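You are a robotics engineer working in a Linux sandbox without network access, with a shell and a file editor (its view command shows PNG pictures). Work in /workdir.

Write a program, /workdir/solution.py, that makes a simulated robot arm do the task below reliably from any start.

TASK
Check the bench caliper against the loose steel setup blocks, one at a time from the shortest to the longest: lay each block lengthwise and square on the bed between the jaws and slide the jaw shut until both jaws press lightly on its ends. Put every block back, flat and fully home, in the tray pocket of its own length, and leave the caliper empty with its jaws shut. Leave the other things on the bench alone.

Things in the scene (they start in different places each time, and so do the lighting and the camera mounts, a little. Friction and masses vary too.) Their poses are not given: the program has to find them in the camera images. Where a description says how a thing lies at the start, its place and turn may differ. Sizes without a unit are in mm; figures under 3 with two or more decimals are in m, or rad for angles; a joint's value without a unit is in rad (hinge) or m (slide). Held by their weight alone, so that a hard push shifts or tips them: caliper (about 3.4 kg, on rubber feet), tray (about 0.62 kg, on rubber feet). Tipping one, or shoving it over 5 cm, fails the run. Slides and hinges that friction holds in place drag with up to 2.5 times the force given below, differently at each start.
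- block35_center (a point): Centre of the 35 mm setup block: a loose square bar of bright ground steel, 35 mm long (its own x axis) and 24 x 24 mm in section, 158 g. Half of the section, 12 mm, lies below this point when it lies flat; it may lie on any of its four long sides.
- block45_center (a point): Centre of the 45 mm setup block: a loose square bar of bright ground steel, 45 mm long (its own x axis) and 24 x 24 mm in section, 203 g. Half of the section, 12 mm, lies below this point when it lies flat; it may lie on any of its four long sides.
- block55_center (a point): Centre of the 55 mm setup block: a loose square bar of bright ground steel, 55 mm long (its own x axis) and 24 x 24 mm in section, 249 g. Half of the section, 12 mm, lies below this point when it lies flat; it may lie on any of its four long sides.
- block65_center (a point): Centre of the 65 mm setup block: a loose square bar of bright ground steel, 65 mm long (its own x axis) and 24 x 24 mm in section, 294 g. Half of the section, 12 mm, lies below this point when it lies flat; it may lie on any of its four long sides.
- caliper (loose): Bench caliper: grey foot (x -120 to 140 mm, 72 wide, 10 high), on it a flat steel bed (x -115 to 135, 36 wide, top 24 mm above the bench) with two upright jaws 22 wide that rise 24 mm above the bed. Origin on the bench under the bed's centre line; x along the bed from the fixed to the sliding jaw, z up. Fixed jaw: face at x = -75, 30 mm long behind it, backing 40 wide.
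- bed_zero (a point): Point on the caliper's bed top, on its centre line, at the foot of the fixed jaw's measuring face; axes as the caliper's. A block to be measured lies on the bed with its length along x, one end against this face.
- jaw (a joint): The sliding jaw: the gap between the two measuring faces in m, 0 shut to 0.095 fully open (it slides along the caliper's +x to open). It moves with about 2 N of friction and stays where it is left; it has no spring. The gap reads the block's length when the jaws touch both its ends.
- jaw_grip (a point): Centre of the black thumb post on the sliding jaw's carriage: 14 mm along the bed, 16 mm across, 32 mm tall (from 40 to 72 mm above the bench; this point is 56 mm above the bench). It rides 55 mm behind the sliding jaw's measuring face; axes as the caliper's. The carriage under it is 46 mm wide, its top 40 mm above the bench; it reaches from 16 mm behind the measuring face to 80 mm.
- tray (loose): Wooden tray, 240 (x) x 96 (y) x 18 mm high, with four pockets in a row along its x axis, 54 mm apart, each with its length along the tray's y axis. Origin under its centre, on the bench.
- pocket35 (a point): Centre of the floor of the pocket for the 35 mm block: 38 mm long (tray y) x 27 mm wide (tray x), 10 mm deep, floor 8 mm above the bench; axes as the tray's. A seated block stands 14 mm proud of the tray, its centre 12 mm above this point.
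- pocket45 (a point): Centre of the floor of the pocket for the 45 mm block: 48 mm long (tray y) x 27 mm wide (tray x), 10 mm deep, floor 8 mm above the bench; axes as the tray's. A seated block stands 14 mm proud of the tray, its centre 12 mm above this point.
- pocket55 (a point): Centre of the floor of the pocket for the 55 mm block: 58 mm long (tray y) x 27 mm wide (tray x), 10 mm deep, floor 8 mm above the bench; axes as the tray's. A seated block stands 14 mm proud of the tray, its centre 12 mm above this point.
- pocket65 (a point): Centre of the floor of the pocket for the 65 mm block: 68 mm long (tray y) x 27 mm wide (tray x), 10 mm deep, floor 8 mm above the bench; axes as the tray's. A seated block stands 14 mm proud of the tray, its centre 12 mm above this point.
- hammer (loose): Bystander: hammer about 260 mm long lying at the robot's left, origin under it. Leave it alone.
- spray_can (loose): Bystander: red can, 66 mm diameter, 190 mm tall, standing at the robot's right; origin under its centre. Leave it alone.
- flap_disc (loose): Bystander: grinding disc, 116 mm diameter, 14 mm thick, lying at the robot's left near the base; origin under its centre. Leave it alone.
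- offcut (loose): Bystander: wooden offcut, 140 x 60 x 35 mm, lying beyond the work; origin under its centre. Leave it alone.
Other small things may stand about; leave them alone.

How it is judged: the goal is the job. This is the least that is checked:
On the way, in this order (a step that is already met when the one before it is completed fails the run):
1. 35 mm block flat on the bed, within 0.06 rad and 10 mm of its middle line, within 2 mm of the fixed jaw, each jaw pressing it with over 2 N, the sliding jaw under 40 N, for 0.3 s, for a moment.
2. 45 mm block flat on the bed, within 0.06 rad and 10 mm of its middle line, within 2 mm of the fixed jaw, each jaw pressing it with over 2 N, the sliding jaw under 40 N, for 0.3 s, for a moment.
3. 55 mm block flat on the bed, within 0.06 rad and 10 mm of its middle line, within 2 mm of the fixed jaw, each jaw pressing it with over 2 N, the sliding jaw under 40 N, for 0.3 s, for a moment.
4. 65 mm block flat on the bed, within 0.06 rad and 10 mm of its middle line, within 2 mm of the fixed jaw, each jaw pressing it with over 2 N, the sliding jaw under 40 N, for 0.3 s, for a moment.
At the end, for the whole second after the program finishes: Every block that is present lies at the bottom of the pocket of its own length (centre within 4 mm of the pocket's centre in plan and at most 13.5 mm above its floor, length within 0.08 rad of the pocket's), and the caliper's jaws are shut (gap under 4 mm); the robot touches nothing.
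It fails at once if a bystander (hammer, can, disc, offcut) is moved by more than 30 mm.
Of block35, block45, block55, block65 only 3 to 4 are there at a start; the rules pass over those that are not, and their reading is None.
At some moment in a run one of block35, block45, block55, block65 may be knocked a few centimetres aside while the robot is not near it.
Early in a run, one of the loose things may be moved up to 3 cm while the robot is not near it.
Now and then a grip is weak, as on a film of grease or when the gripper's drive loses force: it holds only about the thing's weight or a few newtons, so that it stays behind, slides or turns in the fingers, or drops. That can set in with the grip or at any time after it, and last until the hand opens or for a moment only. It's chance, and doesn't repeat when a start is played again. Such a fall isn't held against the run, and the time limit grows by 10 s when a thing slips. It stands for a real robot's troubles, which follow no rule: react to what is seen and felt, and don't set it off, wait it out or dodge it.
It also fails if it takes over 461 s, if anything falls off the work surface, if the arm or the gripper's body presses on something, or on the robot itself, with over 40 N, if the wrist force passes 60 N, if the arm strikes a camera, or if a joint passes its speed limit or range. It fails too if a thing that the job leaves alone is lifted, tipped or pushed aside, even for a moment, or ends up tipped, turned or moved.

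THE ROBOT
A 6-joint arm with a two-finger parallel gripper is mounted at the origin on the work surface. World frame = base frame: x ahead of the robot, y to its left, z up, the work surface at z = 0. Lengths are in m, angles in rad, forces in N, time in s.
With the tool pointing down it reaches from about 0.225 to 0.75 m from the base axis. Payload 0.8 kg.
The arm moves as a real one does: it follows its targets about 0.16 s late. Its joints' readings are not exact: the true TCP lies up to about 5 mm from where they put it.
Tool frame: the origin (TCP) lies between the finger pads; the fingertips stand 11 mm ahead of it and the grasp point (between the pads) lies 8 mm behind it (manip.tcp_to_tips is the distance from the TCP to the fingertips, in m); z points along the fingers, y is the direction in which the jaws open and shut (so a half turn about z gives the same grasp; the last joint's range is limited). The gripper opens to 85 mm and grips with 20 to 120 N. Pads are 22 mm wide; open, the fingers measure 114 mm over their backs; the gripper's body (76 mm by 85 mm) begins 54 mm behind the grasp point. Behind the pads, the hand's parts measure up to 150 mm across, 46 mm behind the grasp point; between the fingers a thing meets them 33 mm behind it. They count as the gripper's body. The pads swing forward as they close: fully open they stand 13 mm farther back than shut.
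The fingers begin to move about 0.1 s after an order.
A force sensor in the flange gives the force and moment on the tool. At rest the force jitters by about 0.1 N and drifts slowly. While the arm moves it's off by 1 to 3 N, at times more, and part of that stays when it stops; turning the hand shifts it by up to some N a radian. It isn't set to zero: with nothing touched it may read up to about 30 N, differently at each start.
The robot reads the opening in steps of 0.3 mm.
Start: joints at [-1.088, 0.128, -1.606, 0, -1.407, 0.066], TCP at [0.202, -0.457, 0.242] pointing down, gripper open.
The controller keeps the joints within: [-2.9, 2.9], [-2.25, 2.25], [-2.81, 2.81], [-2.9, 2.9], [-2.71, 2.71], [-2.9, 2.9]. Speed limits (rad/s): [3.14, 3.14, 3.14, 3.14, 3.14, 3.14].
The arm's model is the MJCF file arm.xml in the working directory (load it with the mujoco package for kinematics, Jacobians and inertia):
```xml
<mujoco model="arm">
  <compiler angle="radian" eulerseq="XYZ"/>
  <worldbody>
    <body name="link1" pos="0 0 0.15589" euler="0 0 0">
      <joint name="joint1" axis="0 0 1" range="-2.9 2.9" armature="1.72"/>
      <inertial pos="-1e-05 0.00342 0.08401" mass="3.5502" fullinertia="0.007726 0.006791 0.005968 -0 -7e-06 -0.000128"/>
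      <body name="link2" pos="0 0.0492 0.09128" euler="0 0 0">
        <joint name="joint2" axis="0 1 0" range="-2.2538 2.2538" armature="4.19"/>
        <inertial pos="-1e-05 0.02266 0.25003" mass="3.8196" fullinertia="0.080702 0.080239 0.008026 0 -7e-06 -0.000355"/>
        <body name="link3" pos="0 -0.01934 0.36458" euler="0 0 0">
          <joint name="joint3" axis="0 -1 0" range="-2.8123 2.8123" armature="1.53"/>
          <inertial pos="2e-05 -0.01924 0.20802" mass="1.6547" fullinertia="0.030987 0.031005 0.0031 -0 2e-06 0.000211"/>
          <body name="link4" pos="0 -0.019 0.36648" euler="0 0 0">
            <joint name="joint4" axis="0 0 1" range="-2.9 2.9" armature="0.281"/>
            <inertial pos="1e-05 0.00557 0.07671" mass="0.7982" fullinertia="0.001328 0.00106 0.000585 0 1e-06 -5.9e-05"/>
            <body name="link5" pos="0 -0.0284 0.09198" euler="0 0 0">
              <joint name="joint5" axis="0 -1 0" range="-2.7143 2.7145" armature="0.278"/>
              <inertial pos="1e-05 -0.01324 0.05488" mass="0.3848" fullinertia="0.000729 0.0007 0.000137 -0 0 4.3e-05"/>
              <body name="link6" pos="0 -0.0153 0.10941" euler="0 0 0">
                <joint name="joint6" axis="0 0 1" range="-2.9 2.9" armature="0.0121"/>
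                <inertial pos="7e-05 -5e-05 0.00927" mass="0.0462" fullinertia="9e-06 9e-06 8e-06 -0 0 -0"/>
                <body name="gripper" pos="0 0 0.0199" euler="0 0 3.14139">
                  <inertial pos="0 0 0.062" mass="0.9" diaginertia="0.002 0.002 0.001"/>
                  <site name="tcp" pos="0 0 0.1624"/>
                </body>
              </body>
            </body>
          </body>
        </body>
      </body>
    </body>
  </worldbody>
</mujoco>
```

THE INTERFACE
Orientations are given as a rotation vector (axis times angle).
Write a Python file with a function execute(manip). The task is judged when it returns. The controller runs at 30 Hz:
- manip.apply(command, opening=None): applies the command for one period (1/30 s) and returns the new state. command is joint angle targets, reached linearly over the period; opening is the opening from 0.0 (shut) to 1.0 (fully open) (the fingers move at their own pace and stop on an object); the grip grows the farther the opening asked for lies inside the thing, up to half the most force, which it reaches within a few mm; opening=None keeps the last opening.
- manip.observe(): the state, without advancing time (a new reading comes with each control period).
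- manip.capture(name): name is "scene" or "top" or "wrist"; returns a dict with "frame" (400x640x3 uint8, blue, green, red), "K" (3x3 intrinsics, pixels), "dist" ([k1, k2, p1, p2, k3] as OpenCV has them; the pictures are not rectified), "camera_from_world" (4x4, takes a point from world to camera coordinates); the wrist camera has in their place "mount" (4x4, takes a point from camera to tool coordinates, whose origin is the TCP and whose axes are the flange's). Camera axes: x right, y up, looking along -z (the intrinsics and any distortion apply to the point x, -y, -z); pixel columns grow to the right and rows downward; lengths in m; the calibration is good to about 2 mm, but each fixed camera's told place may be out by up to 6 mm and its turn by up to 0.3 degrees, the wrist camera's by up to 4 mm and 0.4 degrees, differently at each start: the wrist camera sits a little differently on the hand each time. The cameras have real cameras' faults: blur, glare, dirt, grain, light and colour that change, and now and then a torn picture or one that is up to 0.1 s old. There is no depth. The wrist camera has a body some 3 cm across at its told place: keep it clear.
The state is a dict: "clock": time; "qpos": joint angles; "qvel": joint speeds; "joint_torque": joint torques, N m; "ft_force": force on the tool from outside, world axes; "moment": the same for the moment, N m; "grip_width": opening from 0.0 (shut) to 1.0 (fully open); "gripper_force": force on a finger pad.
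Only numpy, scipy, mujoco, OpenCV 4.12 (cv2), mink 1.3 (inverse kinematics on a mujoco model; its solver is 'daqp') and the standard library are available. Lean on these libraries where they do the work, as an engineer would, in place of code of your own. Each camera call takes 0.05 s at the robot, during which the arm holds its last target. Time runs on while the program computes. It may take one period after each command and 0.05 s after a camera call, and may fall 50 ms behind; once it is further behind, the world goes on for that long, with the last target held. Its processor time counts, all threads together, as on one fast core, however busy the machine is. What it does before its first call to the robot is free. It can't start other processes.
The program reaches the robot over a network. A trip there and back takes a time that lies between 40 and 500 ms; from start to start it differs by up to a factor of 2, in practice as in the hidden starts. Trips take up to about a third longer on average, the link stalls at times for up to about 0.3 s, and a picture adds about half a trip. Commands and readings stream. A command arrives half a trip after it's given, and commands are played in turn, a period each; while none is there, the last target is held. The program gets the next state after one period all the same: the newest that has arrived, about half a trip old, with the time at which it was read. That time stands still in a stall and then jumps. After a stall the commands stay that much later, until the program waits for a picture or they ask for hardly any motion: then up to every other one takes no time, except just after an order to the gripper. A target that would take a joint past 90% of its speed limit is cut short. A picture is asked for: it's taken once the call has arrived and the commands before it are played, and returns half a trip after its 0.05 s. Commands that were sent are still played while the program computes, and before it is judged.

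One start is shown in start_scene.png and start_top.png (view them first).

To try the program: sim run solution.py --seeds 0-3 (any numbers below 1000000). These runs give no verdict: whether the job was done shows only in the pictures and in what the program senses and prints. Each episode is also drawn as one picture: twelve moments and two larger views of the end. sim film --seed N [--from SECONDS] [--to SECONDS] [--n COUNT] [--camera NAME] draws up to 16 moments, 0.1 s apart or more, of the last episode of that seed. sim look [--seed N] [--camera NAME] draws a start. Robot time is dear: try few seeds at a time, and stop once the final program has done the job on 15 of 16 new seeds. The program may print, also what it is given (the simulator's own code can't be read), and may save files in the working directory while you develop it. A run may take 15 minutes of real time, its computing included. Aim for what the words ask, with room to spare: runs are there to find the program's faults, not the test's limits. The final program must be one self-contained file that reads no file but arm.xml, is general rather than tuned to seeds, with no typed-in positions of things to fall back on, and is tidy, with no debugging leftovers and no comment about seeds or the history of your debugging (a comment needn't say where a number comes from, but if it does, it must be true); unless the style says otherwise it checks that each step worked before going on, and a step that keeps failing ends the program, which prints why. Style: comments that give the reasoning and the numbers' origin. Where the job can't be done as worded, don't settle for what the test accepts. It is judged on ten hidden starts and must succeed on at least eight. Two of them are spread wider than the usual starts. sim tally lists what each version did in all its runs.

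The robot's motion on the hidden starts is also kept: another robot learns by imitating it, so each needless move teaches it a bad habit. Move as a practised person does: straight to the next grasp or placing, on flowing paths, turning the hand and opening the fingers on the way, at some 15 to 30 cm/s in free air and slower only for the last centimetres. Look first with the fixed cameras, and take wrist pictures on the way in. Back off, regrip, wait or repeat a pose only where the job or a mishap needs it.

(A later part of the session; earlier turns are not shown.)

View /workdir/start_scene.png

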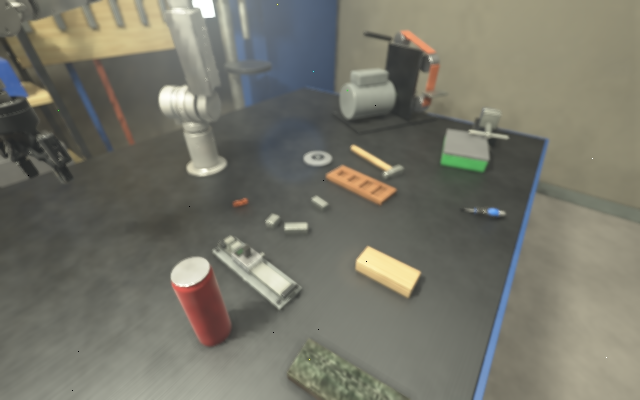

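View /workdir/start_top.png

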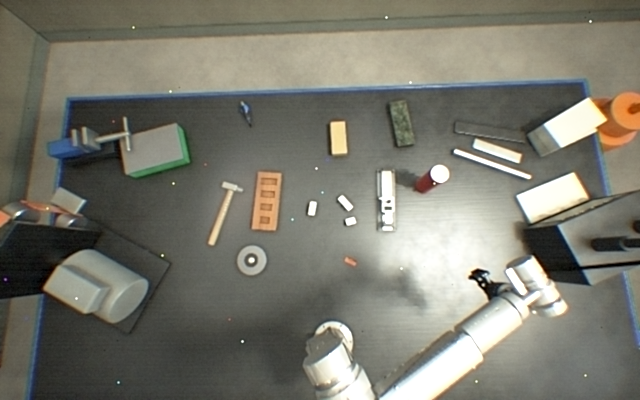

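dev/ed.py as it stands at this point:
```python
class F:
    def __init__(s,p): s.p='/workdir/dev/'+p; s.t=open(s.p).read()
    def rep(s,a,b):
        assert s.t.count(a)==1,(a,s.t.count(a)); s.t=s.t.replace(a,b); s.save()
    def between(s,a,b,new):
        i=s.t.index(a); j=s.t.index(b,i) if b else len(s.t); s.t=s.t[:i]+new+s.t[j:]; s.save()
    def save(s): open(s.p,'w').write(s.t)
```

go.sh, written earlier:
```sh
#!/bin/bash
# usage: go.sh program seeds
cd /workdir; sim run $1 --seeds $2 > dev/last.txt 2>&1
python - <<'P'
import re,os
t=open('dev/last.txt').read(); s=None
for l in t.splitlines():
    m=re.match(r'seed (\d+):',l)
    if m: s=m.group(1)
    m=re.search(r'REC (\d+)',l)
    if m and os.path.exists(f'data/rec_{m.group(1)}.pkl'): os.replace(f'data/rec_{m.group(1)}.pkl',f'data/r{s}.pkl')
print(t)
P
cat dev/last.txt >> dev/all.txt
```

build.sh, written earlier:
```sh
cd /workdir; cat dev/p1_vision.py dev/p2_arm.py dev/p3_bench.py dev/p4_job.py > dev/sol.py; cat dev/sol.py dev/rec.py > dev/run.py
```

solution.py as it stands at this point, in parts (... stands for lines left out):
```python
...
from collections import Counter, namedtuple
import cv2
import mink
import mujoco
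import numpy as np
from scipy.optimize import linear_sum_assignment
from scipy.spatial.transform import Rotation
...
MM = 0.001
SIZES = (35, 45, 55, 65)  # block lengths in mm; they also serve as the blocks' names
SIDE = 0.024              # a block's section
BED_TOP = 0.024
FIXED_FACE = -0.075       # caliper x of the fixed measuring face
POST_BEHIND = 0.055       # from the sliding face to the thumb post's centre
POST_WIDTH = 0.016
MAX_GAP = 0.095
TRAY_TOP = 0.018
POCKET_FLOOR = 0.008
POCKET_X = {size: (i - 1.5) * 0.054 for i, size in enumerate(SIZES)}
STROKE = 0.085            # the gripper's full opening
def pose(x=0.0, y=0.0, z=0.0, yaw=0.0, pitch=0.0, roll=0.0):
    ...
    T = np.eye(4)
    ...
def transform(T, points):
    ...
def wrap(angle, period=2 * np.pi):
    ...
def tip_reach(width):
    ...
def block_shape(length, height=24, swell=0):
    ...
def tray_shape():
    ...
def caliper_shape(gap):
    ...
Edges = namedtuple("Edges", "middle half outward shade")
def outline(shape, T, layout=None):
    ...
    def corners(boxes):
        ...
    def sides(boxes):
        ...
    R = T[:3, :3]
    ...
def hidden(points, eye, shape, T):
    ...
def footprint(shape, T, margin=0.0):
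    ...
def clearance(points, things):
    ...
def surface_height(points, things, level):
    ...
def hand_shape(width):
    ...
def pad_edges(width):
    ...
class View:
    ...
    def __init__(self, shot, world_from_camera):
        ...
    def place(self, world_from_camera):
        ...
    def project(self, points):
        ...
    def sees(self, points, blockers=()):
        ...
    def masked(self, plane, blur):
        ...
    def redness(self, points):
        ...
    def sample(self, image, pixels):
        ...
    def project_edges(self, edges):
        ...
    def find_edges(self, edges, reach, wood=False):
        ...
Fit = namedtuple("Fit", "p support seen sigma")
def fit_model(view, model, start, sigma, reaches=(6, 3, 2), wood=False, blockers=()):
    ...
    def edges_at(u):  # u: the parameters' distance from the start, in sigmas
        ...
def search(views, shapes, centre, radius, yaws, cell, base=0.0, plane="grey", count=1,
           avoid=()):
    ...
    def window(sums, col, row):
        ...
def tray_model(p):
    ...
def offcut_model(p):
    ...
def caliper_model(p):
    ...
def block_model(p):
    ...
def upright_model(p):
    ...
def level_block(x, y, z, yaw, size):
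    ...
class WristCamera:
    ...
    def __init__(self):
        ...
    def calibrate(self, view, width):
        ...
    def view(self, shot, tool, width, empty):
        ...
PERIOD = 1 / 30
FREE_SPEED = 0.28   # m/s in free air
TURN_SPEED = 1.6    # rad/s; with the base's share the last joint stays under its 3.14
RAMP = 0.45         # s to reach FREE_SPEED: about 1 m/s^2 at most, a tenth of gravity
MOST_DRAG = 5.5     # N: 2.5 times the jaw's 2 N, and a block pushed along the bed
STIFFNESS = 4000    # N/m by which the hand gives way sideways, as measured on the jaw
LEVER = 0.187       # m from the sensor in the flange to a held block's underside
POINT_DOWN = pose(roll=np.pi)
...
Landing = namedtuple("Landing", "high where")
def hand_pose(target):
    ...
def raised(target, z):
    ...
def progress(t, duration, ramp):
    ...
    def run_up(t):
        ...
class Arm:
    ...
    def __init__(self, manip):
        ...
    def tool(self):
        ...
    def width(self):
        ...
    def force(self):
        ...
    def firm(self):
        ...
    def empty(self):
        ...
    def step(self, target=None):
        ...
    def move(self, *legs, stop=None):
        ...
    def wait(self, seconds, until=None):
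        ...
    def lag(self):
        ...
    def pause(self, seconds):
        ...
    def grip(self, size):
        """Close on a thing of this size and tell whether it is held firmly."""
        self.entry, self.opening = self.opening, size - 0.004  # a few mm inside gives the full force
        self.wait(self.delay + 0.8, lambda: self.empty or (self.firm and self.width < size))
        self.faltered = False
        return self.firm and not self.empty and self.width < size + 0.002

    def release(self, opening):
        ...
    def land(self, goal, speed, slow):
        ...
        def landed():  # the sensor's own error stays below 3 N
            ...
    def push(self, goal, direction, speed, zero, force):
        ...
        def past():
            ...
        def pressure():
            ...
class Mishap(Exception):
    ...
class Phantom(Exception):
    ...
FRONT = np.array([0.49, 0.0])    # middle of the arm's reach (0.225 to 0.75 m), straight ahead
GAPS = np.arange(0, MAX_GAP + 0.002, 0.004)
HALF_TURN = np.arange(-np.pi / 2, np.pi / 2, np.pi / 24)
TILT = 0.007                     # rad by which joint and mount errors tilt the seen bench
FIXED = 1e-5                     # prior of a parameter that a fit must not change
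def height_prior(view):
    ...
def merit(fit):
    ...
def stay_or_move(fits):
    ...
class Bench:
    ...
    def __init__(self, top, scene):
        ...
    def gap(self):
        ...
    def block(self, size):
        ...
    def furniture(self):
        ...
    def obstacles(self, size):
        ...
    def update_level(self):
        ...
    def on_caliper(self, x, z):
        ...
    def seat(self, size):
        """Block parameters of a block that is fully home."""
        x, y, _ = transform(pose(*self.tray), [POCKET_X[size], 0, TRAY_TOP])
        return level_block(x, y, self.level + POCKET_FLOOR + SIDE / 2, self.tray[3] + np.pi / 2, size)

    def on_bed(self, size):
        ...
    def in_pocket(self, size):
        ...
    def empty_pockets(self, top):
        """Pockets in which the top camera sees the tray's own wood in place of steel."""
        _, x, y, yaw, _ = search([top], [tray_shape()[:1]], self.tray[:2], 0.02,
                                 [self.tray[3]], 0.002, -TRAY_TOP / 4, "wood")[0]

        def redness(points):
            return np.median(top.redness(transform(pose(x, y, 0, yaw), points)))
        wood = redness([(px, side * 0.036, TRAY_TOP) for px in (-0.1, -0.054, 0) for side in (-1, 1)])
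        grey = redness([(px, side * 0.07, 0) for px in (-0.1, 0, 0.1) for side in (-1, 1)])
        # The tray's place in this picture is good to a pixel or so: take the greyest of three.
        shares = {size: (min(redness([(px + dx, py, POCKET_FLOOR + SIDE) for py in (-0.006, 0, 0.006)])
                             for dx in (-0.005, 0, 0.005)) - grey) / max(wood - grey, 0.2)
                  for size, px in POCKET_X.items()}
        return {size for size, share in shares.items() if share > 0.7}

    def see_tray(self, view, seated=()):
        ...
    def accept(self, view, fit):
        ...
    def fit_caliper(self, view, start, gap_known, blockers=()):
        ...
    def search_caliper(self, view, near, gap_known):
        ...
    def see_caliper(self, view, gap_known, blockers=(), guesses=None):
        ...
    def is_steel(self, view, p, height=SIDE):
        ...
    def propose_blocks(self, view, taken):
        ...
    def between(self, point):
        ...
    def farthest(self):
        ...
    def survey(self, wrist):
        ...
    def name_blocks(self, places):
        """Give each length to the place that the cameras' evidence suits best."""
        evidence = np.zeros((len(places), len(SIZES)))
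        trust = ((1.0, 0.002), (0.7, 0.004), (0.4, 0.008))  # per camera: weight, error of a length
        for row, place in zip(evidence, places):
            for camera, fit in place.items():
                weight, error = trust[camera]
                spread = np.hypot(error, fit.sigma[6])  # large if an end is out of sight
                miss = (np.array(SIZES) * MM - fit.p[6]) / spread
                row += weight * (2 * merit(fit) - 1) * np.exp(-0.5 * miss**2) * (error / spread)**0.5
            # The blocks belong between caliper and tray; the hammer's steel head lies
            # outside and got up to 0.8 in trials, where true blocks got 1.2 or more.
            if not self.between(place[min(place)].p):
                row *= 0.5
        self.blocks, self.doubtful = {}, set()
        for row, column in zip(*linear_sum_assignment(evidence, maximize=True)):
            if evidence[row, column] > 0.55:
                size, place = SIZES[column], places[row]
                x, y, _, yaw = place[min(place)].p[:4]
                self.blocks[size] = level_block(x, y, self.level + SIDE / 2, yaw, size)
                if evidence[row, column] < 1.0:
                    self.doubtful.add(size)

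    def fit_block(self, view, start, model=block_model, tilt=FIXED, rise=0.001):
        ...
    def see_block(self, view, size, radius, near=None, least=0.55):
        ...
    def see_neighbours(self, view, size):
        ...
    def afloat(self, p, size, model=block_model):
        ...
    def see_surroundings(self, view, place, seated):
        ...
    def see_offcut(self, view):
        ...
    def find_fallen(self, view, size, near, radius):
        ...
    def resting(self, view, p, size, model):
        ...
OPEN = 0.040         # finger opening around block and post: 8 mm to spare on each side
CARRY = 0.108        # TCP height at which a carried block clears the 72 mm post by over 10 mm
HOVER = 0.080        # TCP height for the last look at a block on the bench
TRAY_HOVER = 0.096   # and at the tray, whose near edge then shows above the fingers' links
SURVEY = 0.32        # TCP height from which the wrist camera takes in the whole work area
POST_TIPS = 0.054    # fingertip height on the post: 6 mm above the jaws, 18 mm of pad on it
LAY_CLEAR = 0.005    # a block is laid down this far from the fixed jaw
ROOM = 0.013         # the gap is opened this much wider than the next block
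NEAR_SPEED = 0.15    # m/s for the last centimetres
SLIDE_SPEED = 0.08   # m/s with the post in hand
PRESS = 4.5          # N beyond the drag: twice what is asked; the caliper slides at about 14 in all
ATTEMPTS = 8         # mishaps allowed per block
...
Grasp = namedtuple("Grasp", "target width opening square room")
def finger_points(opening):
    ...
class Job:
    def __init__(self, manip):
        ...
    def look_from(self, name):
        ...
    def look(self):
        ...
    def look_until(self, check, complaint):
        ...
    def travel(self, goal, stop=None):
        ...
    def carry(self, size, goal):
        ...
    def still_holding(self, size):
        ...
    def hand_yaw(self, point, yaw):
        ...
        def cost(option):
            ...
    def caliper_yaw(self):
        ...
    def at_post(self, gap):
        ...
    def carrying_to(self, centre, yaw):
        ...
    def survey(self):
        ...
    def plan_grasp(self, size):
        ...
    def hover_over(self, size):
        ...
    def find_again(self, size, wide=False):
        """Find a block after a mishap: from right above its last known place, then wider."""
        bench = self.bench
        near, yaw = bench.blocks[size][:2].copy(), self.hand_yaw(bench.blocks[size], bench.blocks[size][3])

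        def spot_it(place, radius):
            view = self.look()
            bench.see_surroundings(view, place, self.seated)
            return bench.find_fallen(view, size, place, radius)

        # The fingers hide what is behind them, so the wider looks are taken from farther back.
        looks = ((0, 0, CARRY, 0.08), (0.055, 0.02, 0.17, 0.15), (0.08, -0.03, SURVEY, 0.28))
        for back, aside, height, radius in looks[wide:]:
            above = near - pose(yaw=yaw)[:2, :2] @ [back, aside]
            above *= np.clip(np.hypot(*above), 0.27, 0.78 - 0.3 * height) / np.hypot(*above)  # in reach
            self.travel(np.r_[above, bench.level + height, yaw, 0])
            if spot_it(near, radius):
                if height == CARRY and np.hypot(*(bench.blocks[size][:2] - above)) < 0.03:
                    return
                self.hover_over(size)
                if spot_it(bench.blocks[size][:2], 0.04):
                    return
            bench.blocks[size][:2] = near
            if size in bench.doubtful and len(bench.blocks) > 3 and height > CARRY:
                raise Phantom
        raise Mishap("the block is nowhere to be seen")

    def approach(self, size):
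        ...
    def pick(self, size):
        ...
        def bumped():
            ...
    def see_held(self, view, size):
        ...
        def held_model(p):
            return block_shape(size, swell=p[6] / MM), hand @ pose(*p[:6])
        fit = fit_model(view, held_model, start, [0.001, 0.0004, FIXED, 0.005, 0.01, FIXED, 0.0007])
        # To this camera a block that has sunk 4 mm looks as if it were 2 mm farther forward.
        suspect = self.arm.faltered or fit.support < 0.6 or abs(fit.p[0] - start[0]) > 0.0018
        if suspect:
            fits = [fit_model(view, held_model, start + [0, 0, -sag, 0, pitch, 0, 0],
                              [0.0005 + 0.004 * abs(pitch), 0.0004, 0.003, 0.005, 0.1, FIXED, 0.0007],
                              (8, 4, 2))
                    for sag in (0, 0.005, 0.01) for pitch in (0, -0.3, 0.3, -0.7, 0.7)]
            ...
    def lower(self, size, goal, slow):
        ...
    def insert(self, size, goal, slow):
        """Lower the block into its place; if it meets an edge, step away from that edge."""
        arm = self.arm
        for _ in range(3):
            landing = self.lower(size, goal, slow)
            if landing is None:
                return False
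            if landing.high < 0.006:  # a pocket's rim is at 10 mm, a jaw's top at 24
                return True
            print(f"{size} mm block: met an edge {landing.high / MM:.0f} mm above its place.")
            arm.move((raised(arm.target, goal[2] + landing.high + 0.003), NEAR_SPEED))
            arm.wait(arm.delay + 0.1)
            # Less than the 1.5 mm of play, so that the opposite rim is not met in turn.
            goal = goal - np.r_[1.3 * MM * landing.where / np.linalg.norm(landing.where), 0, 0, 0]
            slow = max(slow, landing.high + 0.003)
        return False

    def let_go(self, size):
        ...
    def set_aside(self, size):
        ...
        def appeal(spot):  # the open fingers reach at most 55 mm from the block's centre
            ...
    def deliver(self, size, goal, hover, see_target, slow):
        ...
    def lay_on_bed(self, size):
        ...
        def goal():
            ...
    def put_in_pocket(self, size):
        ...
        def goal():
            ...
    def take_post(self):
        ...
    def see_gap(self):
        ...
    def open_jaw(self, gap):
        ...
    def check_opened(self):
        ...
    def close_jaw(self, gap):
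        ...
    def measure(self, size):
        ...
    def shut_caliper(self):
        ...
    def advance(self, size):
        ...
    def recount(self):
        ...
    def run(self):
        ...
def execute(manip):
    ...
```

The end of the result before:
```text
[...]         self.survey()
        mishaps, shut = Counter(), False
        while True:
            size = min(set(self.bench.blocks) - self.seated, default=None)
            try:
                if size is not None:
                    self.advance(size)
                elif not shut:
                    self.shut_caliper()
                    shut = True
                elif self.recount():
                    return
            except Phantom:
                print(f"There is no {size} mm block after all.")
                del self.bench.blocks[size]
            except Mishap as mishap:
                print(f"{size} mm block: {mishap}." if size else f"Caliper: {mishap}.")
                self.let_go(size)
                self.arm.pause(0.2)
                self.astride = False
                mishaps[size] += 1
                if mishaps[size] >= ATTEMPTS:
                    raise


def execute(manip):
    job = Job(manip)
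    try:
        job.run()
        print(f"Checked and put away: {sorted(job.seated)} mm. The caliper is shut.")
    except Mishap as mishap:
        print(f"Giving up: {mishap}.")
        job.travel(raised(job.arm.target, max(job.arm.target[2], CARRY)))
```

```bash
cd /workdir/dev && python - <<'P'
from ed import F
f=F('p2_arm.py')
f.rep('''        self.entry, self.opening = self.opening, size - 0.004  # a few mm inside gives the full force
''','''        self.entry = self.opening
        self.opening = size - 0.004  # a few mm inside gives the full force
''')
f=F('p3_bench.py')
f.rep('''        return level_block(x, y, self.level + POCKET_FLOOR + SIDE / 2, self.tray[3] + np.pi / 2, size)
''','''        z = self.level + POCKET_FLOOR + SIDE / 2
        return level_block(x, y, z, self.tray[3] + np.pi / 2, size)
''')
f.rep('''        _, x, y, yaw, _ = search([top], [tray_shape()[:1]], self.tray[:2], 0.02,
''','''        # The walls are wood too, so the outline seems to lie a little below the tray's top.
        _, x, y, yaw, _ = search([top], [tray_shape()[:1]], self.tray[:2], 0.02,
''')
f.rep('''        wood = redness([(px, side * 0.036, TRAY_TOP) for px in (-0.1, -0.054, 0) for side in (-1, 1)])
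        grey = redness([(px, side * 0.07, 0) for px in (-0.1, 0, 0.1) for side in (-1, 1)])
        # The tray's place in this picture is good to a pixel or so: take the greyest of three.
        shares = {size: (min(redness([(px + dx, py, POCKET_FLOOR + SIDE) for py in (-0.006, 0, 0.006)])
                             for dx in (-0.005, 0, 0.005)) - grey) / max(wood - grey, 0.2)
                  for size, px in POCKET_X.items()}
        return {size for size, share in shares.items() if share > 0.7}
''','''
        def filling(px):  # the tray's place is good to a pixel or so: take the greyest of three
            return min(redness([(px + dx, py, POCKET_FLOOR + SIDE) for py in (-0.006, 0, 0.006)])
                       for dx in (-0.005, 0, 0.005))
        wood = redness([(px, py, TRAY_TOP) for px in (-0.1, -0.054, 0) for py in (-0.036, 0.036)])
        grey = redness([(px, py, 0) for px in (-0.1, 0, 0.1) for py in (-0.07, 0.07)])
        return {size for size, px in POCKET_X.items()
                if filling(px) - grey > 0.7 * max(wood - grey, 0.2)}
''')
f.rep('''                row += weight * (2 * merit(fit) - 1) * np.exp(-0.5 * miss**2) * (error / spread)**0.5
''','''                likeness = np.exp(-0.5 * miss**2) * (error / spread)**0.5
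                row += weight * (2 * merit(fit) - 1) * likeness
''')
f=F('p4_job.py')
f.rep('''        near, yaw = bench.blocks[size][:2].copy(), self.hand_yaw(bench.blocks[size], bench.blocks[size][3])
''','''        near = bench.blocks[size][:2].copy()
        yaw = self.hand_yaw(near, bench.blocks[size][3])
''')
f.rep('''            above *= np.clip(np.hypot(*above), 0.27, 0.78 - 0.3 * height) / np.hypot(*above)  # in reach
''','''            out = np.hypot(*above)
            above *= np.clip(out, 0.27, 0.78 - 0.3 * height) / out  # the reach shrinks with height
''')
f.rep('''                              [0.0005 + 0.004 * abs(pitch), 0.0004, 0.003, 0.005, 0.1, FIXED, 0.0007],
                              (8, 4, 2))
''','''                              [0.0005 + 0.004 * abs(pitch), 0.0004, 0.003,
                               0.005, 0.1, FIXED, 0.0007], (8, 4, 2))
''')
f.rep('''            goal = goal - np.r_[1.3 * MM * landing.where / np.linalg.norm(landing.where), 0, 0, 0]
''','''            toward_edge = landing.where / (np.linalg.norm(landing.where) + 1e-9)
            goal = goal - np.r_[1.3 * MM * toward_edge, 0, 0, 0]
''')
P
cd .. && sh dev/build.sh && awk 'length>100' solution.py; python -m pyflakes solution.py; grep -n -i 'seed\|DBG' solution.py; dev/go.sh dev/run.py 20-21 | grep -v '^ *\[' | tail -80
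```

```text
        wood = redness([(px, side * 0.036, TRAY_TOP) for px in (-0.1, -0.054, 0) for side in (-1, 1)])
        shares = {size: (min(redness([(px + dx, py, POCKET_FLOOR + SIDE) for py in (-0.006, 0, 0.006)])
                row += weight * (2 * merit(fit) - 1) * np.exp(-0.5 * miss**2) * (error / spread)**0.5
        near, yaw = bench.blocks[size][:2].copy(), self.hand_yaw(bench.blocks[size], bench.blocks[size][3])
            above *= np.clip(np.hypot(*above), 0.27, 0.78 - 0.3 * height) / np.hypot(*above)  # in reach
                              [0.0005 + 0.004 * abs(pitch), 0.0004, 0.003, 0.005, 0.1, FIXED, 0.0007],
seed 20: ran (86.59 s, 1.54 s of it while the program computed)
  peaks (forces smoothed over 0.04 s; joint_speed as a share of its limit): {'wrist_N': 13.91, 'joint_speed': 0.58}
  printed:
    REC 1410489
seed 21: ran (98.14 s, 1.24 s of it while the program computed)
  peaks (forces smoothed over 0.04 s; joint_speed as a share of its limit): {'wrist_N': 12.22, 'joint_speed': 0.66}
  printed:
    REC 3137793
seed 20 drawn, picture: /workdir/pics/film_23_20.png
seed 21 drawn, picture: /workdir/pics/film_23_21.png
2 run

Traceback (most recent call last):
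  File "<stdin>", line 16, in <module>
  File "/workdir/dev/ed.py", line 4, in rep
    assert s.t.count(a)==1,(a,s.t.count(a)); s.t=s.t.replace(a,b); s.save()
           ^^^^^^^^^^^^^^^
AssertionError: ("        wood = redness([(px, side * 0.036, TRAY_TOP) for px in (-0.1, -0.054, 0) for side in (-1, 1)])\n        grey = redness([(px, side * 0.07, 0) for px in (-0.1, 0, 0.1) for side in (-1, 1)])\n        # The tray's place in this picture is good to a pixel or so: take the greyest of three.\n        shares = {size: (min(redness([(px + dx, py, POCKET_FLOOR + SIDE) for py in (-0.006, 0, 0.006)])\n                             for dx in (-0.005, 0, 0.005)) - grey) / max(wood - grey, 0.2)\n                  for size, px in POCKET_X.items()}\n        return {size for size, share in shares.items() if share > 0.7}\n", 0)
```

```bash
cd /workdir; cat dev/last.txt | cut -c1-200 | head -150; grep -n DBG dev/p[1-4]_[a-d,f-z]*.py
```

View /workdir/pics/film_23_20.png

```text
seed 20: ran (86.59 s, 1.54 s of it while the program computed)
  peaks (forces smoothed over 0.04 s; joint_speed as a share of its limit): {'wrist_N': 13.91, 'joint_speed': 0.58}
  printed:
    [4.7 #2] survey [ 0.5215  0.1586 -0.      0.0162 -0.0037  0.0015  0.0831] [ 0.5942 -0.1904  0.      0.1999 -0.0051 -0.0057] [-0.0015 -0.0008  0.0033] set() [1.9606 1.8522 1.8214 0.5512 0.2341 0.18
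    [10.5 #4] held [-0.0001 -0.0002 -0.0071 -0.0001 -0.0023  0.     -0.001 ] [ 0.0003 -0.0002 -0.    ] 0.82 
    [12.2 #4] land [ 0.3 13.5 12.2] 0.48
    [17.2 #5] press 0.0007793980920231503 0.005130687342557932 [5.9 5.6 6.3 5.8 4.9 4.9 6.2 5.2 5.3 4.6 5.  5.5 5.6 5.4 5.6] 4.508831569737219
    [17.6 #5] held at 7.604625000155139
    [17.6 #5] 35 mm block: pressed between the jaws with 7.6 N.
    [20.3 #6] gap [ 0.5201  0.1614 -0.0014  0.014  -0.0104  0.0022  0.0588] 0.8
    [23.6 #7] held [ 0.0006  0.0003 -0.0121  0.0004 -0.0035 -0.     -0.0011] [ 0.0005  0.0003 -0.    ] 0.94 
    [26.4 #7] land [ -0.3 -23.4   6. ] 0.44
    [27.2 #8] seat [-0.0003  0.0009 -0.0003 -3.1521]
    [32.2 #9] 45 mm block: the block slipped out of the fingers.
    [34.1 #10] fallen 0.9892545348418166 [ 0.6773 -0.0526  0.011   1.05    0.      0.      0.045   0.    ] block_model
    [38.6 #11] held [ 0.0003 -0.     -0.0069 -0.001   0.0021 -0.     -0.0012] [ 0.0006 -0.     -0.    ] 0.86 
    [40.2 #11] land [ 1.  12.7  5.3] 0.51
    [44.6 #12] press 0.0007814240410098862 0.0030533029615983924 [4.7 3.  3.3 3.7 4.2] 4.510120468824329
    [45.0 #12] held at 4.8829070858275045
    [45.0 #12] 45 mm block: pressed between the jaws with 4.9 N.
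    [47.9 #13] gap [ 0.52    0.1615 -0.0018  0.0148 -0.0093  0.0004  0.0779] -0.1
    [51.3 #14] held [ 0.0009  0.0002 -0.0121  0.0007  0.003  -0.     -0.0006] [0.0001 0.0002 0.    ] 0.91 
    [54.1 #14] land [ -0.4   9.2 -14.7] 0.47
    [54.9 #15] seat [-0.0004  0.0001 -0.0004 -0.0092]
    [61.1 #17] held [-0.0004  0.0001 -0.0072 -0.0025  0.0017 -0.     -0.001 ] [-0.      0.0001 -0.    ] 0.91 
    [62.9 #17] land [ 0.2 17.4  6.7] 0.43
    [66.4 #18] press -0.00026659871920052015 0.002750000000000034 [5.7 4.8 7.1 5.1 4.8 5.3] 4.678145993610594
    [66.8 #18] held at 6.232004793393983
    [66.8 #18] 65 mm block: pressed between the jaws with 6.2 N.
    [69.3 #19] gap [ 0.5198  0.1614 -0.0021  0.0155 -0.009   0.0017  0.078 ] -0.0
    [72.7 #20] held [ 0.0003  0.0005 -0.0121 -0.0013 -0.002  -0.     -0.0009] [ 0.0003  0.0005 -0.    ] 0.94 
    [75.8 #20] land [ -0.5 -26.3 -28.1] 0.47
    [76.6 #21] seat [-0.0001  0.0004 -0.0004 -0.0063]
    [82.9 #22] press -6.917289327110701e-05 0.002749999999999988 [4.9 4.8 5.  4.5 4.5 5.8 3.7 4.9 4.6 4.3 4.3 3.9 4.4 3.5 4.1 4.7 4.7 3.8] 5.180663856136153
    [84.6 #23] gap [ 0.52    0.1611 -0.0015  0.0149 -0.0064  0.0024  0.001 ]
    [85.1 #24] pockets 0.3540643 -0.031258337 [0.3772 0.2586 1.2386 0.1812]
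    [85.1 #24] Checked and put away: [35, 45, 65] mm. The caliper is shut.
    REC 1410489
seed 21: ran (98.14 s, 1.24 s of it while the program computed)
  peaks (forces smoothed over 0.04 s; joint_speed as a share of its limit): {'wrist_N': 12.22, 'joint_speed': 0.66}
  printed:
    [4.8 #2] survey [ 0.4998 -0.2416  0.     -0.1615 -0.0038 -0.0148  0.0212] [ 0.4924  0.2128  0.     -0.1428 -0.0013  0.0078] [-0.0011 -0.0005  0.    ] set() [1.8597 1.8047 1.7907 0.2272 0.1156 0.07
    [10.7 #4] gap [ 0.4967 -0.2403  0.0012 -0.1567 -0.0004 -0.0059  0.0495] 1.5
    [17.9 #6] held [-0.0001 -0.0001 -0.007   0.0006 -0.0017  0.     -0.0006] [ 0.     -0.0001 -0.    ] 0.79 
    [19.8 #6] land [  0.4 -11.1  22.3] 0.58
    [24.7 #7] press 0.002685849087766174 0.005061659630313784 [3.5 2.9 1.7 1.9 2.7] 3.5896172487181945
    [25.0 #7] held at 4.576521178212371
    [25.0 #7] 35 mm block: pressed between the jaws with 4.6 N.
    [28.0 #8] gap [ 0.4958 -0.2396  0.0013 -0.1593 -0.0082 -0.0109  0.068 ] 0.0
    [32.0 #9] held [-0.0001  0.     -0.0122  0.0003 -0.0013 -0.     -0.001 ] [-0.0004  0.     -0.    ] 0.94 
    [35.4 #9] land [ -0.2 -22.1 -20. ] 0.59
    [36.4 #10] seat [-0.0001 -0.0003 -0.0003 -3.1451]
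    [43.5 #12] held [-0.0006 -0.0001 -0.0071  0.0003  0.0047  0.     -0.0014] [-0.0002 -0.0001 -0.    ] 0.85 
    [45.4 #12] land [ 0.3 15.  13.3] 0.58
    [50.2 #13] press 0.0005953213972572194 0.0030837593082978744 [4.4 3.9 2.2 4.6 3.2 3.6] 4.53455298728013
    [50.6 #13] held at 4.972646225502521
    [50.6 #13] 55 mm block: pressed between the jaws with 5.0 N.
    [53.4 #14] gap [ 0.4959 -0.2396  0.0013 -0.1582 -0.0055 -0.0103  0.0777] -0.3
    [57.5 #15] held [-0.0001  0.0001 -0.0122 -0.0001 -0.0057 -0.     -0.0008] [-0.0004  0.0001 -0.    ] 0.9 
    [60.8 #15] land [-0.4  5.8  1.4] 0.58
    [61.8 #16] seat [-0.0003 -0.0005 -0.0004 -3.1463]
    [68.5 #18] held [-0.0005 -0.     -0.0071  0.0021  0.0033 -0.     -0.0016] [-0.0003 -0.     -0.    ] 0.88 
    [70.5 #18] land [ 0.1  7.8 11.9] 0.59
    [74.5 #19] press 0.00043907242257123743 0.0027500000000000285 [4.3 3.6 2.8 4.  3.5 4.2] 4.677511743323043
    [74.9 #19] held at 4.950090415562361
    [74.9 #19] 65 mm block: pressed between the jaws with 5.0 N.
    [77.5 #20] gap [ 0.4956 -0.2395  0.0012 -0.1579 -0.0065 -0.0095  0.0782] 0.2
    [81.5 #21] held [ 0.0002  0.0004 -0.0117  0.0026 -0.0016 -0.     -0.0018] [-0.0002  0.0004 -0.    ] 0.95 
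    [84.8 #21] land [ 0.   6.2 -8.2] 0.57
    [85.7 #22] seat [-0.0004  0.     -0.0006 -3.1383]
    [94.1 #23] press 0.00019360925090246555 0.003626574193749518 [3.  3.2 3.4 3.2 3.  3.3 2.9 3.4 3.7 3.4 3.3 3.6 2.2 3.  2.5 3.5 3.4 2.8 3.2 3.1] 4.62557999000388
    [96.0 #24] gap [ 0.4959 -0.2402  0.0018 -0.1579 -0.0021 -0.0059  0.0008]
    [96.6 #25] pockets 0.46988693 0.08704023 [-0.0161  1.2269 -0.1376 -0.1497]
    [96.6 #25] Checked and put away: [35, 55, 65] mm. The caliper is shut.
    REC 3137793
seed 20 drawn, picture: /workdir/pics/film_23_20.png
seed 21 drawn, picture: /workdir/pics/film_23_21.png
2 run
dev/p2_arm.py:215:        print("press", past(), (self.target-goal)@ahead, np.round(drags,1)[::2], pressure())  # DBG
dev/p3_bench.py:128:        print("pockets", wood, grey, np.array(list(shares.values())))  # DBG
dev/p3_bench.py:238:        self.places = places  # DBG
dev/p3_bench.py:256:        self.evidence = evidence  # DBG
dev/p3_bench.py:349:            print("fallen", _, self.blocks[size], model.__name__)  # DBG
dev/p4_job.py:67:            print("retry:", complaint)  # DBG
dev/p4_job.py:273:        print("held", fit.p, (fit.p - start)[:3], round(fit.support, 2), "SUSPECT" * bool(suspect))  # DBG
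dev/p4_job.py:286:        print("land", landing and (np.r_[landing] * 1000).round(1), round(self.arm.delay, 2))  # DBG
dev/p4_job.py:389:        print("seat", (bench.blocks[size] - bench.seat(size))[:4])  # DBG
dev/p4_job.py:435:        print("gap", bench.caliper, round(excess * 1000, 1))  # DBG
dev/p4_job.py:467:        print("held at", pressure())  # DBG
dev/p4_job.py:481:        print("gap", self.bench.caliper)  # DBG
dev/p4_job.py:526:        print("survey", self.bench.caliper, self.bench.tray, self.camera.shift, self.bench.doubtful, np.sort(self.bench.evidence.max(1))[::-1][:6], sorted(self.bench.blocks))  # DBG
```

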